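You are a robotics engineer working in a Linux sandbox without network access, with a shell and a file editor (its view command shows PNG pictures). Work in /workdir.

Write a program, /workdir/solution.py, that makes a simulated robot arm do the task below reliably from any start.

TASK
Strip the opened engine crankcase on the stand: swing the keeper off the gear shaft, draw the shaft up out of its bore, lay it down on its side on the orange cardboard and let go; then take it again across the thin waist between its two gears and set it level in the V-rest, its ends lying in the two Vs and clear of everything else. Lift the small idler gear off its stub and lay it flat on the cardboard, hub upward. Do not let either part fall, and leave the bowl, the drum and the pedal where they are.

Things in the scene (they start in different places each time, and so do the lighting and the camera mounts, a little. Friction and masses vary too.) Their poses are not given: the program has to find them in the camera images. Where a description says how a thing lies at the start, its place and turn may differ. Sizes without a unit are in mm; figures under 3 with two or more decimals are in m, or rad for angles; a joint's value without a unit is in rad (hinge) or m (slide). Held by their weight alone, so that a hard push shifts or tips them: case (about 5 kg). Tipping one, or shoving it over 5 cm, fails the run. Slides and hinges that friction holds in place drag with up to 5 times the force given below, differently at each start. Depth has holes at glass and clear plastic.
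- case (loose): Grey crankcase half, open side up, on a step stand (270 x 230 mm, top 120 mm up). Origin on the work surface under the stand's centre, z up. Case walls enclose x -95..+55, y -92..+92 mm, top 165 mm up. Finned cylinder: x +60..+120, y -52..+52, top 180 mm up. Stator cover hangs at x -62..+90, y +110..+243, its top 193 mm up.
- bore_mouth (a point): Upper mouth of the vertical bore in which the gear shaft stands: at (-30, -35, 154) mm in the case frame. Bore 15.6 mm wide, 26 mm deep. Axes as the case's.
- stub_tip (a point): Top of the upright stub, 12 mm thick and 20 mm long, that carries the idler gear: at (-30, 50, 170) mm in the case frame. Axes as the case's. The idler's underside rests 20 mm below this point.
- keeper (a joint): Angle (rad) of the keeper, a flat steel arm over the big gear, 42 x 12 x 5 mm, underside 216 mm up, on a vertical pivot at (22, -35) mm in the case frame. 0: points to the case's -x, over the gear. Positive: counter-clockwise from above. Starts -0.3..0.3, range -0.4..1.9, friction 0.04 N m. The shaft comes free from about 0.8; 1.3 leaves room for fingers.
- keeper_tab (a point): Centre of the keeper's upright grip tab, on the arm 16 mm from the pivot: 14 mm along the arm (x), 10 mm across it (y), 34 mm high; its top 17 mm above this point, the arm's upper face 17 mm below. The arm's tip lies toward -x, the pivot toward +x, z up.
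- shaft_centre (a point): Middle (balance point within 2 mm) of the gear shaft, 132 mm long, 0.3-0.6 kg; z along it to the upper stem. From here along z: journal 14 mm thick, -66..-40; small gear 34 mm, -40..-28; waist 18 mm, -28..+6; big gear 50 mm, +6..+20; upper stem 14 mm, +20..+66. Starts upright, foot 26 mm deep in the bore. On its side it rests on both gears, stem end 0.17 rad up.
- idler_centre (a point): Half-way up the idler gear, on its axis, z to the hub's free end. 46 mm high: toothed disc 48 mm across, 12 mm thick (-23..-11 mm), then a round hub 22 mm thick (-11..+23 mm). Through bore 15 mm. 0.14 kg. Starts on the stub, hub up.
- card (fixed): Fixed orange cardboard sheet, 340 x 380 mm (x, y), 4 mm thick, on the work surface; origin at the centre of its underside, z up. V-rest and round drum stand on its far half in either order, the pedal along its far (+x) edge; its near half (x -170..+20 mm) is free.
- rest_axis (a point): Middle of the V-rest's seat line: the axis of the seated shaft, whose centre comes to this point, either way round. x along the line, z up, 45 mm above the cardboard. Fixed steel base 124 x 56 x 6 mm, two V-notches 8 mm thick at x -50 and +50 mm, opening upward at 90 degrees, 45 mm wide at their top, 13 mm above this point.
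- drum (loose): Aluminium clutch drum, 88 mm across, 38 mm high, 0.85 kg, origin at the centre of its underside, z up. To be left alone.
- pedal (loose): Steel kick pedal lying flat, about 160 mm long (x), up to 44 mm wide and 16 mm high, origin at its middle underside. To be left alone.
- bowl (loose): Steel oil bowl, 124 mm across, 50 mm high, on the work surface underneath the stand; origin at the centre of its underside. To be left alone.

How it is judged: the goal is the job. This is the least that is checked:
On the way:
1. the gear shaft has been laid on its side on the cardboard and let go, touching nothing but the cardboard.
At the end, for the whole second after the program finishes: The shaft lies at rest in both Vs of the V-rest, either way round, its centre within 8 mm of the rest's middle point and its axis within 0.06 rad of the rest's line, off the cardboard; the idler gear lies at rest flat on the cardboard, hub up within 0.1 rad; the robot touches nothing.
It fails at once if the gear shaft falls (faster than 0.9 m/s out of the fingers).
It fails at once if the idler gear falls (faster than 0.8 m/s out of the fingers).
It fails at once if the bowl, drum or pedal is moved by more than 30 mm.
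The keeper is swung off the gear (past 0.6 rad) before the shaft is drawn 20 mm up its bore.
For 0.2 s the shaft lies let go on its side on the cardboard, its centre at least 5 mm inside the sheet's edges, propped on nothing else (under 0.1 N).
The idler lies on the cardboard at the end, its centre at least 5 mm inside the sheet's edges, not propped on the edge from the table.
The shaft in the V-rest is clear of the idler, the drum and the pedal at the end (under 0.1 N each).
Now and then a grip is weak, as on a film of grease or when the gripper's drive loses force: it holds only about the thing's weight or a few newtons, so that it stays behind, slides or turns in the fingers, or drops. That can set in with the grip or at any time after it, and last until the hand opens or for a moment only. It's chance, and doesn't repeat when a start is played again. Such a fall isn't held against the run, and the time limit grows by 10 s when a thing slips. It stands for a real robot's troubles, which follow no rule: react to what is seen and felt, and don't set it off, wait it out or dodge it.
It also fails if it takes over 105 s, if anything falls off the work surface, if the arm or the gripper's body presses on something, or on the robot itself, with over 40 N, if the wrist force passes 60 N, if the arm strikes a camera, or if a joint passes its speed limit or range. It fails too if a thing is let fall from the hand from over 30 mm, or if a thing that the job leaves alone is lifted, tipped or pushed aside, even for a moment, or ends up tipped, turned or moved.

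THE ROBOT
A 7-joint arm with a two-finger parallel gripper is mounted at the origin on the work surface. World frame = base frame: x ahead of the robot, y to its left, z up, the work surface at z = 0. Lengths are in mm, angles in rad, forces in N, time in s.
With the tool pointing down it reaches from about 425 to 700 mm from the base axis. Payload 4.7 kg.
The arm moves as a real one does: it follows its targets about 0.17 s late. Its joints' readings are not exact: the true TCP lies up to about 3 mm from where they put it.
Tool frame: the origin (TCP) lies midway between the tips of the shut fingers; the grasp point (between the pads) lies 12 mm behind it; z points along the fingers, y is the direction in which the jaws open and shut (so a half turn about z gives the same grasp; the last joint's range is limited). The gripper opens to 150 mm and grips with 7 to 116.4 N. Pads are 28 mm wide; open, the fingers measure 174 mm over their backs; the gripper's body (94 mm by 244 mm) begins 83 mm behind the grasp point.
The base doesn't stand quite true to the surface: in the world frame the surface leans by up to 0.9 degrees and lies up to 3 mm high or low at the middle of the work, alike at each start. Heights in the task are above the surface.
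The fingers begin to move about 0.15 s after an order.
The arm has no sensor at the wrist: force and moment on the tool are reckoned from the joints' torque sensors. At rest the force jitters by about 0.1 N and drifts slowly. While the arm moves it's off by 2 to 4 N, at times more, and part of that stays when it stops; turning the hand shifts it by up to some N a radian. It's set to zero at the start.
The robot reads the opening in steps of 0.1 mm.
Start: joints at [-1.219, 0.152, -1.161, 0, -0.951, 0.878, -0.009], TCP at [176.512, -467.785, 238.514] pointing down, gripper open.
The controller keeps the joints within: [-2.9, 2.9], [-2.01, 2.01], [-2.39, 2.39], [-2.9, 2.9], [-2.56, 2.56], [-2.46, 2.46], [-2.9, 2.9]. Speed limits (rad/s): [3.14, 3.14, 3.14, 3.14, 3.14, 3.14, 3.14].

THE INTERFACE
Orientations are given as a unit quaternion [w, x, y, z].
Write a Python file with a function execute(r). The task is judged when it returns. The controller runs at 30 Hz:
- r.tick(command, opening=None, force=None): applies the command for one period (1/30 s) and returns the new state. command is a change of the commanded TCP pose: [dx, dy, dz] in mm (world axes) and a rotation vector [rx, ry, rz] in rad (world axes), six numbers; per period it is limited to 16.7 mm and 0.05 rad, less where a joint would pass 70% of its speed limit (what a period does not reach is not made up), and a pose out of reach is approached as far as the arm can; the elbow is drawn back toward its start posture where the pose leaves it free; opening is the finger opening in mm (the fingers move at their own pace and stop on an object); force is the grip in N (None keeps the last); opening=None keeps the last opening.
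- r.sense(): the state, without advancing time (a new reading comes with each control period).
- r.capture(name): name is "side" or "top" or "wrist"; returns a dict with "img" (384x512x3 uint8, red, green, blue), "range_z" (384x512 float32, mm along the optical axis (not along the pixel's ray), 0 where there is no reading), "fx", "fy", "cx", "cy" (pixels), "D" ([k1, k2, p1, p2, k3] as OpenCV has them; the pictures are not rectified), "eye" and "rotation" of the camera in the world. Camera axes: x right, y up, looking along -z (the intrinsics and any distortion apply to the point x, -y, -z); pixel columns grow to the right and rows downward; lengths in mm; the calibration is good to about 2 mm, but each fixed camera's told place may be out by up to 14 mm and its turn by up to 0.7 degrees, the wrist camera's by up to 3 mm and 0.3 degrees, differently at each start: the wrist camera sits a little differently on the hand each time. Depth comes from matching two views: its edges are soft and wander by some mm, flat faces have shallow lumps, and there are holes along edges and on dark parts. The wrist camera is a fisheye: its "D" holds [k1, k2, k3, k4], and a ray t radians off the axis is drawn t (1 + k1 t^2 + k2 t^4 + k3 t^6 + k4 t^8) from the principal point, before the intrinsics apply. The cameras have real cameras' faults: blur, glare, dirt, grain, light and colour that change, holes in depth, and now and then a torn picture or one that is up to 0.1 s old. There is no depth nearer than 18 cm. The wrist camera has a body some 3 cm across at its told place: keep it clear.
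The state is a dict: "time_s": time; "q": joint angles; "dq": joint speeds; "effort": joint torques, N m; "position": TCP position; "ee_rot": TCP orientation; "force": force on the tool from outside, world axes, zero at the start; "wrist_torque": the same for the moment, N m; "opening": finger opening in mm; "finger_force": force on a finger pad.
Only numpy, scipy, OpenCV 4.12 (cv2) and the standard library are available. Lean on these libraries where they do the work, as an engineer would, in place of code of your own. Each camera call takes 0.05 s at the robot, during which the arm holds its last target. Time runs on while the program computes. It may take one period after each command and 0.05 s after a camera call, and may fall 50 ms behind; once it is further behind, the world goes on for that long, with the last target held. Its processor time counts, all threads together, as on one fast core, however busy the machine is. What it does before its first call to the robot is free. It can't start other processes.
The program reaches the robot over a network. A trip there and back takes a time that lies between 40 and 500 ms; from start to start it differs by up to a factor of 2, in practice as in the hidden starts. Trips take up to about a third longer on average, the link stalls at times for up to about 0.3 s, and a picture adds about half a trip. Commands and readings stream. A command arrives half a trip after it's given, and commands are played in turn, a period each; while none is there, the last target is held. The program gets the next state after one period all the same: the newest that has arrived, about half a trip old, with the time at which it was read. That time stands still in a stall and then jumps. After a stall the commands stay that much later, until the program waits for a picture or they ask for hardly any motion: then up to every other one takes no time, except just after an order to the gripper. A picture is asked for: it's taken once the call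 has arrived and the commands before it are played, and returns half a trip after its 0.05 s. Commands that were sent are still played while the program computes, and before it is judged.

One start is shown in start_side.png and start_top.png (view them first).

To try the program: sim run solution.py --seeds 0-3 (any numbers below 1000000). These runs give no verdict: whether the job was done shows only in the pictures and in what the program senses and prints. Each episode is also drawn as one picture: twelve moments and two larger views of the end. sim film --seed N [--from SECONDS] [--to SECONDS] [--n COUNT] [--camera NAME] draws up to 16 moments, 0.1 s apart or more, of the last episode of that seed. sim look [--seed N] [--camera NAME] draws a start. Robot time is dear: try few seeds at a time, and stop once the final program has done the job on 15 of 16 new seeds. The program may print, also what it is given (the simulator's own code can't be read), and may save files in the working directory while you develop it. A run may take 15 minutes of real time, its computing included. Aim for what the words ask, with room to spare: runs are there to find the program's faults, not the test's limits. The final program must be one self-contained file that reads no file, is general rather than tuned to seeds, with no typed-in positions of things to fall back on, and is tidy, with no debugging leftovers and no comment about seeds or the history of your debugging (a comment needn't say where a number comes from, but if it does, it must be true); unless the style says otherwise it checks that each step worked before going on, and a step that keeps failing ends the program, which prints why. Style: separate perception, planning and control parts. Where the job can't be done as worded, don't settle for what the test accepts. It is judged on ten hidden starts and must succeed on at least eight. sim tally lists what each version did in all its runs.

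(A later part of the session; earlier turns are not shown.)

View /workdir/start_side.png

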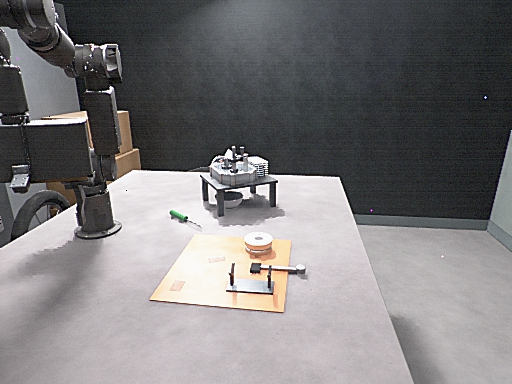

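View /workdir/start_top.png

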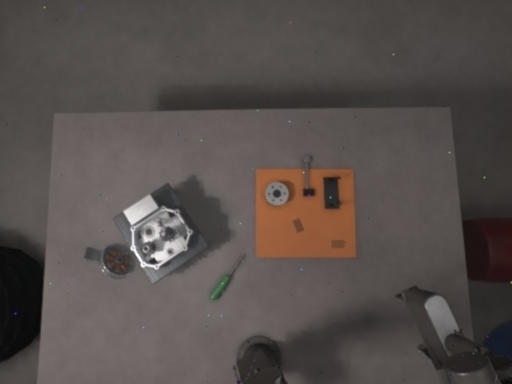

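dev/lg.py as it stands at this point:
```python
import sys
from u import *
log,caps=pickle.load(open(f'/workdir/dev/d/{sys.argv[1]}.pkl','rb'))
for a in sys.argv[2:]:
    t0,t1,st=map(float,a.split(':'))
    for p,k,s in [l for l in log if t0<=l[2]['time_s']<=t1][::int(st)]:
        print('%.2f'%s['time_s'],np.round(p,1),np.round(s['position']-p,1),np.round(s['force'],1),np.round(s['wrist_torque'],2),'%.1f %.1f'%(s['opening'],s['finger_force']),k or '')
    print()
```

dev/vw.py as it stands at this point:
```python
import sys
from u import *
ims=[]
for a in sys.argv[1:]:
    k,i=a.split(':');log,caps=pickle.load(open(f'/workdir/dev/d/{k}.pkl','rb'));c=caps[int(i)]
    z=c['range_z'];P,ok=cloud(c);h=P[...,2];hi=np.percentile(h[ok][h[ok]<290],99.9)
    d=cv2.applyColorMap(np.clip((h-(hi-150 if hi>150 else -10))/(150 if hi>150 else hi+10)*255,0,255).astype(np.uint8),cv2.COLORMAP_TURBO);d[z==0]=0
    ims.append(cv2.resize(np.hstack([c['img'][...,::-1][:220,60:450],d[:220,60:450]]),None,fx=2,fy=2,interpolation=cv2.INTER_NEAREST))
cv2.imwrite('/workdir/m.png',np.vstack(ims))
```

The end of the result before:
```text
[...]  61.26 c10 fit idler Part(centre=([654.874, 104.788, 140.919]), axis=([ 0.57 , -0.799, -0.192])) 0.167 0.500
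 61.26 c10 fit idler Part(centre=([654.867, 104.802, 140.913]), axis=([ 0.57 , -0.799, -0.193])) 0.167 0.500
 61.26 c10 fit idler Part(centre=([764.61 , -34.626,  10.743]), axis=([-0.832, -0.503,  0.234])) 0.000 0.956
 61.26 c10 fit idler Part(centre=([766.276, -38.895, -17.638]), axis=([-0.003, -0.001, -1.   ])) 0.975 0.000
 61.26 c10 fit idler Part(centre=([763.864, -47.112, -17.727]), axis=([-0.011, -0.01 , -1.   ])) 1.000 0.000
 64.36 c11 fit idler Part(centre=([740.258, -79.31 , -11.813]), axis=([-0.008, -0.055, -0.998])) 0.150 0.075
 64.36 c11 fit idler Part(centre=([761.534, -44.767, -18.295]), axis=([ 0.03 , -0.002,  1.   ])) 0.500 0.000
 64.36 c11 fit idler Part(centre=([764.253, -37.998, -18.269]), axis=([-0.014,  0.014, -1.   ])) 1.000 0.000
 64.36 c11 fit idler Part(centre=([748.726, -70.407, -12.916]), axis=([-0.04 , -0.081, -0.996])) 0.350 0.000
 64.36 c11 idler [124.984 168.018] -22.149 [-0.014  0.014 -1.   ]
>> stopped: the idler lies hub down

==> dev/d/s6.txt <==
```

```bash
cd /workdir && python3 dev/lg.py s4 48.4:58:5 | cut -c1-150; python3 dev/lg.py s3 62:62.6:1;  python3 dev/vw.py s5:10 s3:11 s3:12; sim film --seed 6 --from 72 --to 95 --n 8 --camera wrist
```

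View /workdir/m.png

```text
48.40 [ 459.9 -210.8   16.1] [ 0.1 -0.   0.1] [5.3 2.5 2.8] [ 0.72 -0.86 -0.21] 55.2 0.0 
48.57 [ 459.9 -210.8   16.1] [ 0.2 -0.   0.1] [5.4 2.6 2.8] [ 0.72 -0.87 -0.22] 21.8 0.0 
48.73 [ 459.9 -210.8   16.1] [ 0.3 -0.1  0.1] [6.1 2.3 2.7] [ 0.68 -0.97 -0.21] 16.8 100.0 
48.89 [ 459.9 -210.8   16.1] [ 0.3 -0.1  0.1] [5.7 2.4 2.7] [ 0.69 -0.95 -0.21] 17.2 49.3 
49.07 [ 459.9 -210.8   16.1] [ 0.3 -0.1  0.1] [5.2 2.7 3. ] [ 0.73 -0.78 -0.24] 17.2 49.2 
49.23 [ 459.9 -210.8   16.1] [ 0.3 -0.1  0.1] [4.9 3.  3. ] [ 0.75 -0.73 -0.26] 17.2 49.2 
49.40 [ 459.9 -210.8   16.1] [ 0.3 -0.  -0.2] [6.2 2.6 3.2] [ 0.7  -0.95 -0.23] 29.0 0.0 {'opening': 0.0, 'force': 100.0}
49.57 [ 459.9 -210.8   16.1] [ 0.3 -0.  -0.2] [6.4 2.2 3.2] [ 0.71 -0.99 -0.24] 30.0 0.0 
49.73 [ 459.9 -210.8   16.1] [ 0.3 -0.  -0.2] [6.2 2.6 3.5] [ 0.7  -0.98 -0.24] 16.8 100.0 
49.89 [ 459.9 -210.8   16.1] [ 0.2 -0.  -0.2] [6.6 2.6 2.8] [ 0.68 -1.12 -0.21] 16.8 100.0 
50.07 [ 459.9 -210.8   16.5] [ 0.2 -0.  -0.6] [6.4 2.2 2.6] [ 0.66 -1.11 -0.21] 16.8 100.0 
50.23 [ 459.9 -210.8   20.3] [ 0.1  0.  -4.4] [6.6 2.4 2.4] [ 0.68 -1.1  -0.2 ] 16.8 100.0 
50.39 [ 459.9 -210.8   25.8] [-0.5  0.2 -9.9] [6.6 2.4 2.4] [ 0.69 -1.13 -0.21] 16.8 100.0 
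50.57 [ 459.9 -210.8   28. ] [ -3.    0.8 -11.1] [ 7.   2.7 -3. ] [ 0.9  -1.14 -0.23] 16.8 100.0 
50.73 [ 459.9 -210.8   31.1] [-3.9  0.6 -7.8] [ 5.   1.7 -3. ] [ 0.71 -0.88 -0.18] 16.8 100.0 
50.89 [ 459.9 -210.8   48.5] [ -1.6  -0.2 -21.2] [ 6.2  1.6 -4.4] [ 0.69 -1.06 -0.19] 16.8 100.0 
51.05 [ 459.9 -210.8   78.3] [ -1.8  -0.6 -42.6] [ 6.2  1.4 -5. ] [ 0.69 -1.11 -0.21] 16.8 100.0 
51.23 [ 459.9 -210.8  102. ] [ -0.6  -1.1 -42. ] [ 6.4  2.8 -4.3] [ 0.88 -1.11 -0.24] 16.8 100.0 
51.39 [ 459.9 -210.8  109.8] [  0.7  -1.2 -21.4] [ 5.1  2.8 -0.1] [ 0.89 -0.81 -0.21] 16.8 100.0 
51.55 [ 460.8 -211.3  109.9] [-0.4 -0.4 -5.2] [ 4.8  1.6 -1. ] [ 0.72 -0.83 -0.19] 16.8 100.0 
51.73 [ 466.2 -214.8  109.8] [-6.7  3.6 -0.7] [ 5.7  1.3 -3.2] [ 0.7  -0.95 -0.19] 16.8 100.0 
51.89 [ 478.1 -222.6  109.6] [-14.8  10.7   3. ] [ 5.   2.3 -0.5] [ 0.82 -0.83 -0.18] 16.8 100.0 
52.07 [ 494.6 -233.5  109.3] [-25.4  17.2   1.8] [ 3.6  1.7 -0.8] [ 0.76 -0.61 -0.18] 16.8 100.0 
52.23 [ 511.8 -245.2  109. ] [-28.1  19.7   2.1] [ 4.   2.7 -1.2] [ 0.85 -0.73 -0.21] 16.8 100.0 
52.39 [ 529.  -257.1  108.7] [-29.3  21.    2. ] [ 5.   1.5 -1.2] [ 0.62 -0.93 -0.23] 16.8 100.0 
52.57 [ 546.2 -269.3  108.4] [-28.2  20.7   1.8] [ 4.   1.1 -1.7] [ 0.46 -0.83 -0.2 ] 16.8 100.0 
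52.73 [ 563.2 -281.6  108. ] [-27.1  21.    1.6] [ 4.   0.  -0.7] [ 0.28 -0.82 -0.2 ] 16.8 100.0 
52.89 [ 580.2 -294.3  107.7] [-25.9  20.9   1.5] [ 4.1  1.2 -2. ] [ 0.37 -0.78 -0.17] 16.8 100.0 
53.05 [ 597.1 -307.2  107.4] [-26.7  21.9   1.3] [ 3.3 -0.8 -1.2] [ 0.02 -0.68 -0.16] 16.8 100.0 
53.23 [ 612.4 -319.3  107.2] [-24.3  20.6   1.1] [ 4.  -0.5 -1. ] [ 0.06 -0.74 -0.16] 16.9 82.8 
53.39 [ 622.7 -327.5  107. ] [-18.3  15.7   0.8] [ 4.8 -0.2 -1.2] [ 0.04 -0.8  -0.15] 17.0 69.2 
53.57 [ 626.7 -330.8  106.9] [-9.6  5.9  0.3] [ 3.3 -0.5 -0.4] [ 0.03 -0.59 -0.08] 17.0 69.2 
53.73 [ 627.1 -331.1  106.5] [-4.9 -4.3  0.4] [ 3.4  1.  -2.7] [ 0.16 -0.51 -0.01] 17.0 69.2 
53.90 [ 627.1 -331.1  100.6] [-2.1 -3.8  6.4] [ 3.   0.2 -1. ] [ 0.06 -0.5  -0.06] 17.0 69.2 
54.07 [ 627.1 -331.1   85.9] [-0.2 -2.3 20.3] [ 2.5 -0.4 -2. ] [-0.07 -0.38 -0.07] 17.0 69.2 
54.23 [ 627.1 -331.1   69.2] [ 2.4 -2.1 29.8] [ 4.4 -0.4  0.4] [ 0.   -0.69 -0.06] 17.0 69.2 
54.40 [ 627.1 -331.1   59.6] [ 0.3 -0.2 20.1] [ 3.4 -0.8 -1.6] [-0.06 -0.59 -0.11] 17.0 69.2 
54.55 [ 627.1 -331.1   57.9] [-0.1  0.1  8.3] [ 3.6 -0.4 -1.6] [-0.03 -0.63 -0.11] 17.0 69.2 
54.73 [ 627.1 -331.1   57.9] [-0.4 -0.1  1.7] [3.  0.5 0.7] [ 0.15 -0.49 -0.05] 17.0 69.2 
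54.90 [ 627.1 -331.1   57.9] [-0.1 -0.4  0.7] [2.2 0.3 1.1] [ 0.14 -0.4  -0.02] 17.0 69.2 
55.07 [ 627.1 -331.1   57. ] [-0.  -0.5  1.2] [2.4 0.3 1.2] [ 0.13 -0.42 -0.01] 17.0 69.2 
55.23 [ 627.1 -331.1   55.9] [-0.1 -0.5  1.8] [2.8 0.6 1.2] [ 0.14 -0.43 -0.02] 17.0 69.2 
55.39 [ 627.1 -331.1   54.9] [-0.3 -0.6  1.8] [2.5 0.3 0.6] [ 0.09 -0.42 -0.03] 17.0 69.2 
55.57 [ 627.1 -331.1   53.8] [-0.3 -0.4  1.7] [ 2.5 -0.2  0.8] [-0.06 -0.4  -0.01] 17.0 69.2 
55.73 [ 627.1 -331.1   52.7] [ 0.2 -0.4  1.8] [ 2.7 -0.9  0.5] [-0.16 -0.4  -0.02] 17.0 69.2 
55.90 [ 627.1 -331.1   51.6] [ 0.4 -0.4  1.8] [ 2.9 -1.   1.1] [-0.18 -0.47 -0.01] 17.0 69.2 
56.05 [ 627.1 -331.1   50.5] [ 0.2 -0.3  1.9] [ 2.8 -1.2  0.7] [-0.26 -0.46  0.01] 17.0 69.2 
56.23 [ 627.1 -331.1   49.4] [ 0.1 -0.3  1.8] [ 3.3 -2.   0.5] [-0.35 -0.5  -0.01] 17.0 69.2 
56.30 [ 627.1 -331.1   48.4] [ 0.1 -0.2  2.4] [ 3.2 -1.6  0.9] [-0.32 -0.54  0.  ] 17.0 69.2 
56.56 [ 627.1 -331.1   47.3] [-0.1 -0.2  2.1] [ 3.5 -2.   0.4] [-0.39 -0.57 -0.02] 17.0 69.2 
56.73 [ 627.1 -331.1   46.2] [-0.  -0.2  2.8] [ 3.9 -2.2  0.5] [-0.42 -0.58 -0.04] 17.0 69.2 
56.89 [ 627.1 -331.1   45.1] [-0.1 -0.2  2.9] [ 3.4 -2.6  0.4] [-0.46 -0.57 -0.05] 17.0 69.2 
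57.06 [ 627.1 -331.1   44. ] [-0.1 -0.2  2.9] [ 3.9 -2.2  0.7] [-0.41 -0.61 -0.04] 17.0 69.2 
57.23 [ 627.1 -331.1   42.9] [-0.  -0.5  3.5] [ 2.6 -2.8  3.9] [-0.54 -0.35 -0.09] 17.0 69.2 
57.40 [ 627.1 -331.1   42.7] [ 0.  -0.5  3.7] [ 2.5 -2.5  8. ] [-0.51 -0.3  -0.1 ] 17.0 69.2 
57.55 [ 627.1 -331.6   46. ] [ 0.1 -0.1  0.3] [ 2.3 -2.6  9.6] [-0.46 -0.32 -0.1 ] 17.0 69.2 
57.73 [ 627.1 -331.6   46.4] [ 0.4 -0.  -1. ] [ 2.6 -2.6 10.2] [-0.54 -0.39 -0.11] 17.0 69.2 
57.90 [ 627.1 -331.6   46.4] [ 0.5 -0.1 -1. ] [ 2.9 -2.7  9.6] [-0.5  -0.44 -0.11] 17.0 69.2 

62.02 [536.1 305.7 176.1] [ 0.2 -0.1  0.2] [-0.3 -0.7  2. ] [-0.06 -0.01  0.01] 23.7 0.0 
62.05 [536.1 305.7 176.1] [ 0.2 -0.1  0.3] [-0.1 -0.9  2.1] [-0.07 -0.    0.01] 21.2 40.0 
62.08 [536.1 305.7 176.1] [ 0.2 -0.1  0.3] [-0.4 -0.7  2.2] [-0.09  0.01  0.03] 21.2 40.0 
62.11 [536.1 305.7 176.1] [ 0.2 -0.1  0.3] [-0.5 -0.8  2.1] [-0.06  0.01  0.03] 21.2 40.0 
62.15 [536.1 305.7 176.1] [ 0.2 -0.1  0.3] [-0.3 -0.8  2.4] [-0.08  0.    0.02] 21.2 40.0 
62.18 [536.1 305.7 176.1] [ 0.2 -0.1  0.3] [-0.4 -1.   2.2] [-0.11 -0.01  0.01] 20.9 39.6 
62.22 [536.1 305.7 176.1] [ 0.2 -0.1  0.3] [-0.2 -0.5  2.4] [-0.08 -0.01  0.01] 21.0 23.6 
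62.24 [536.1 305.7 176.1] [ 0.2 -0.1  0.3] [-0.4 -0.9  2.5] [-0.11 -0.    0.01] 21.0 21.1 
62.27 [536.1 305.7 176.1] [ 0.2 -0.1  0.3] [-0.1 -0.9  2.2] [-0.11 -0.02  0.02] 21.0 20.2 
62.32 [536.1 305.7 176.1] [ 0.2 -0.1  0.3] [-0.2 -0.7  2.3] [-0.12 -0.02  0.02] 21.0 20.0 
62.34 [536.1 305.7 176.1] [ 0.2 -0.1  0.3] [-0.2 -0.9  2.3] [-0.11 -0.02  0.02] 21.0 19.9 
62.38 [536.1 305.7 176.1] [ 0.3 -0.1  0.2] [-0.4 -1.2  2.5] [-0.16  0.04  0.02] 21.0 19.9 
62.41 [536.1 305.7 176.1] [ 0.3 -0.   0.3] [-0.6 -0.9  2.1] [-0.13  0.05  0.02] 21.0 19.9 
62.44 [536.1 305.7 176.1] [0.4 0.  0.3] [-0.6 -0.9  2.6] [-0.14  0.05  0.03] 21.0 19.9 {'opening': 34.0, 'force': None}
62.48 [536.1 305.7 176.1] [0.4 0.  0.3] [-0.8 -1.1  2.4] [-0.13  0.08  0.02] 21.0 19.9 
62.51 [536.1 305.7 176.1] [0.4 0.  0.2] [-0.9 -1.   2.2] [-0.13  0.08  0.02] 21.0 19.9 
62.55 [536.1 305.7 176.1] [0.4 0.1 0.2] [-0.7 -1.2  2.4] [-0.14  0.07  0.03] 21.0 19.9 
62.58 [536.1 305.7 176.1] [0.5 0.1 0.3] [-0.9 -1.2  2.5] [-0.13  0.08  0.03] 21.0 19.9 

picture: /workdir/pics/part_1_6.png
```

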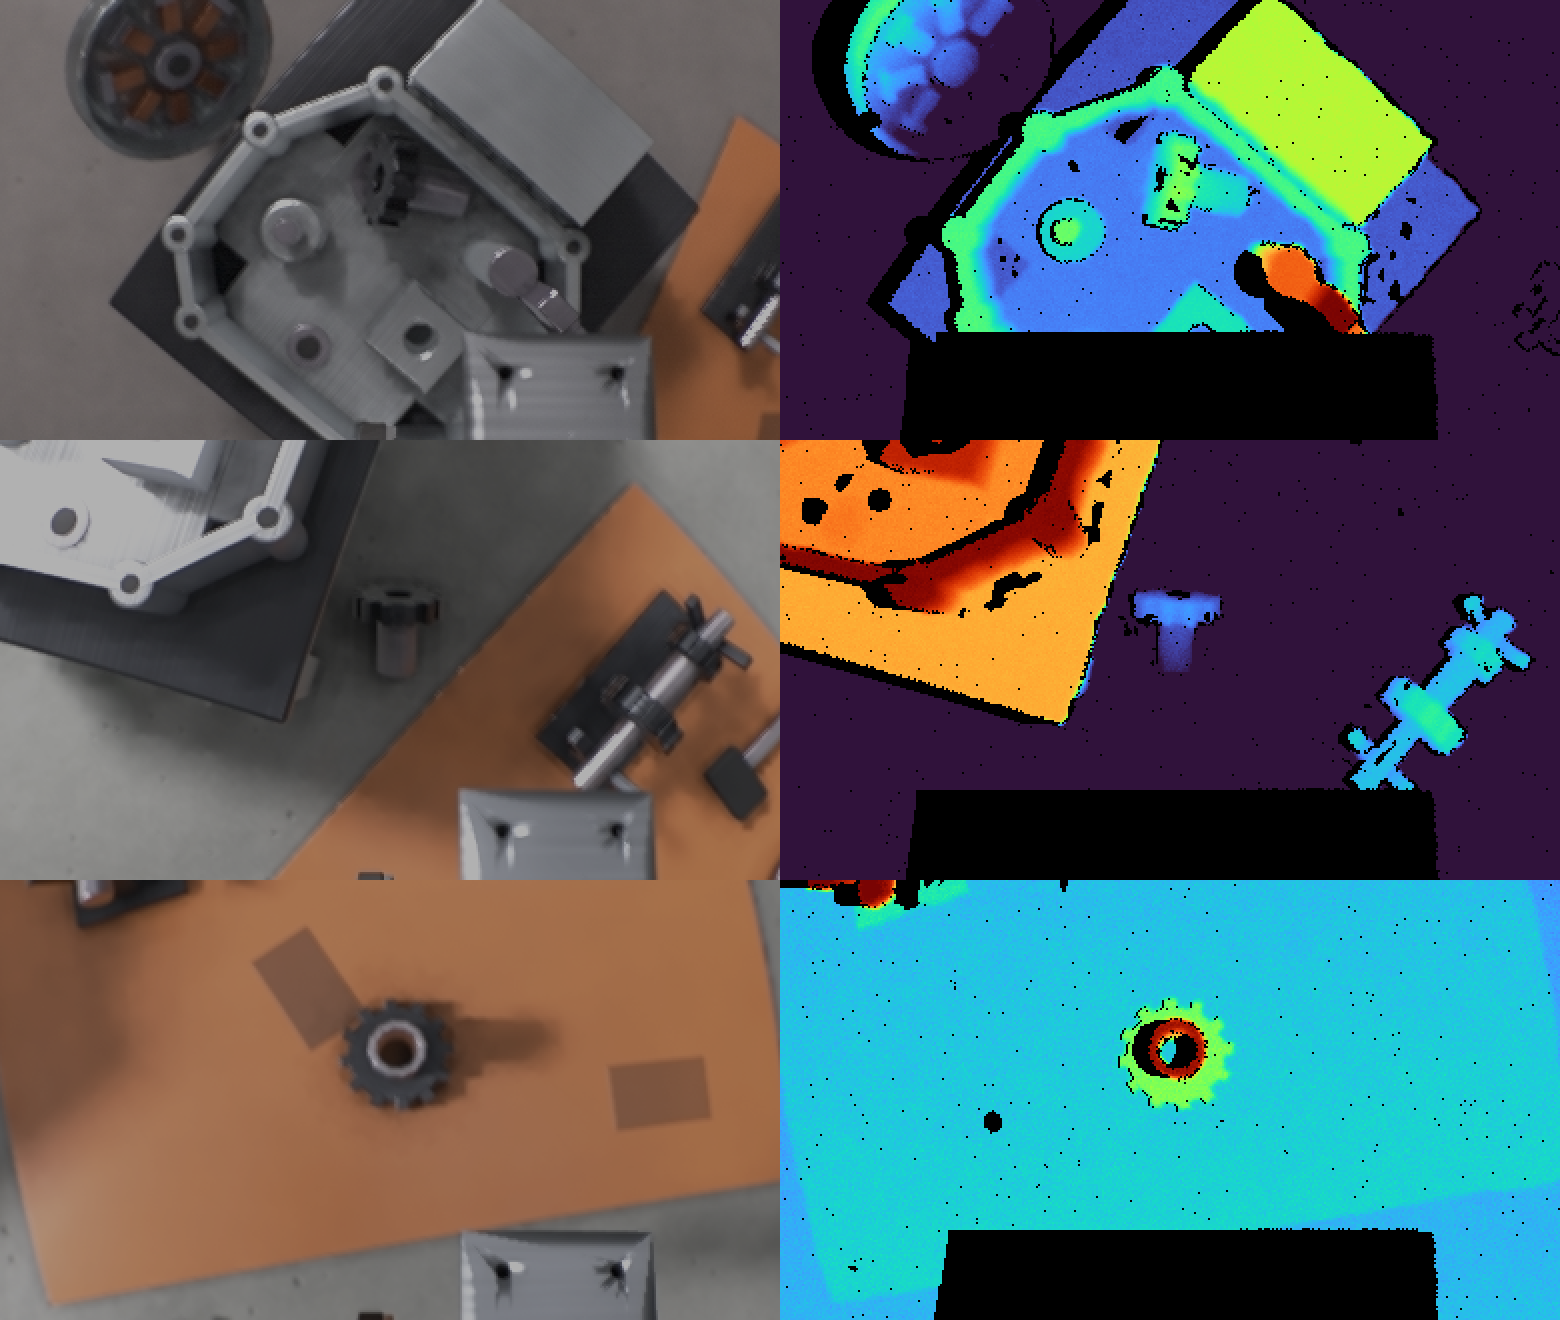

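View /workdir/pics/part_1_6.png

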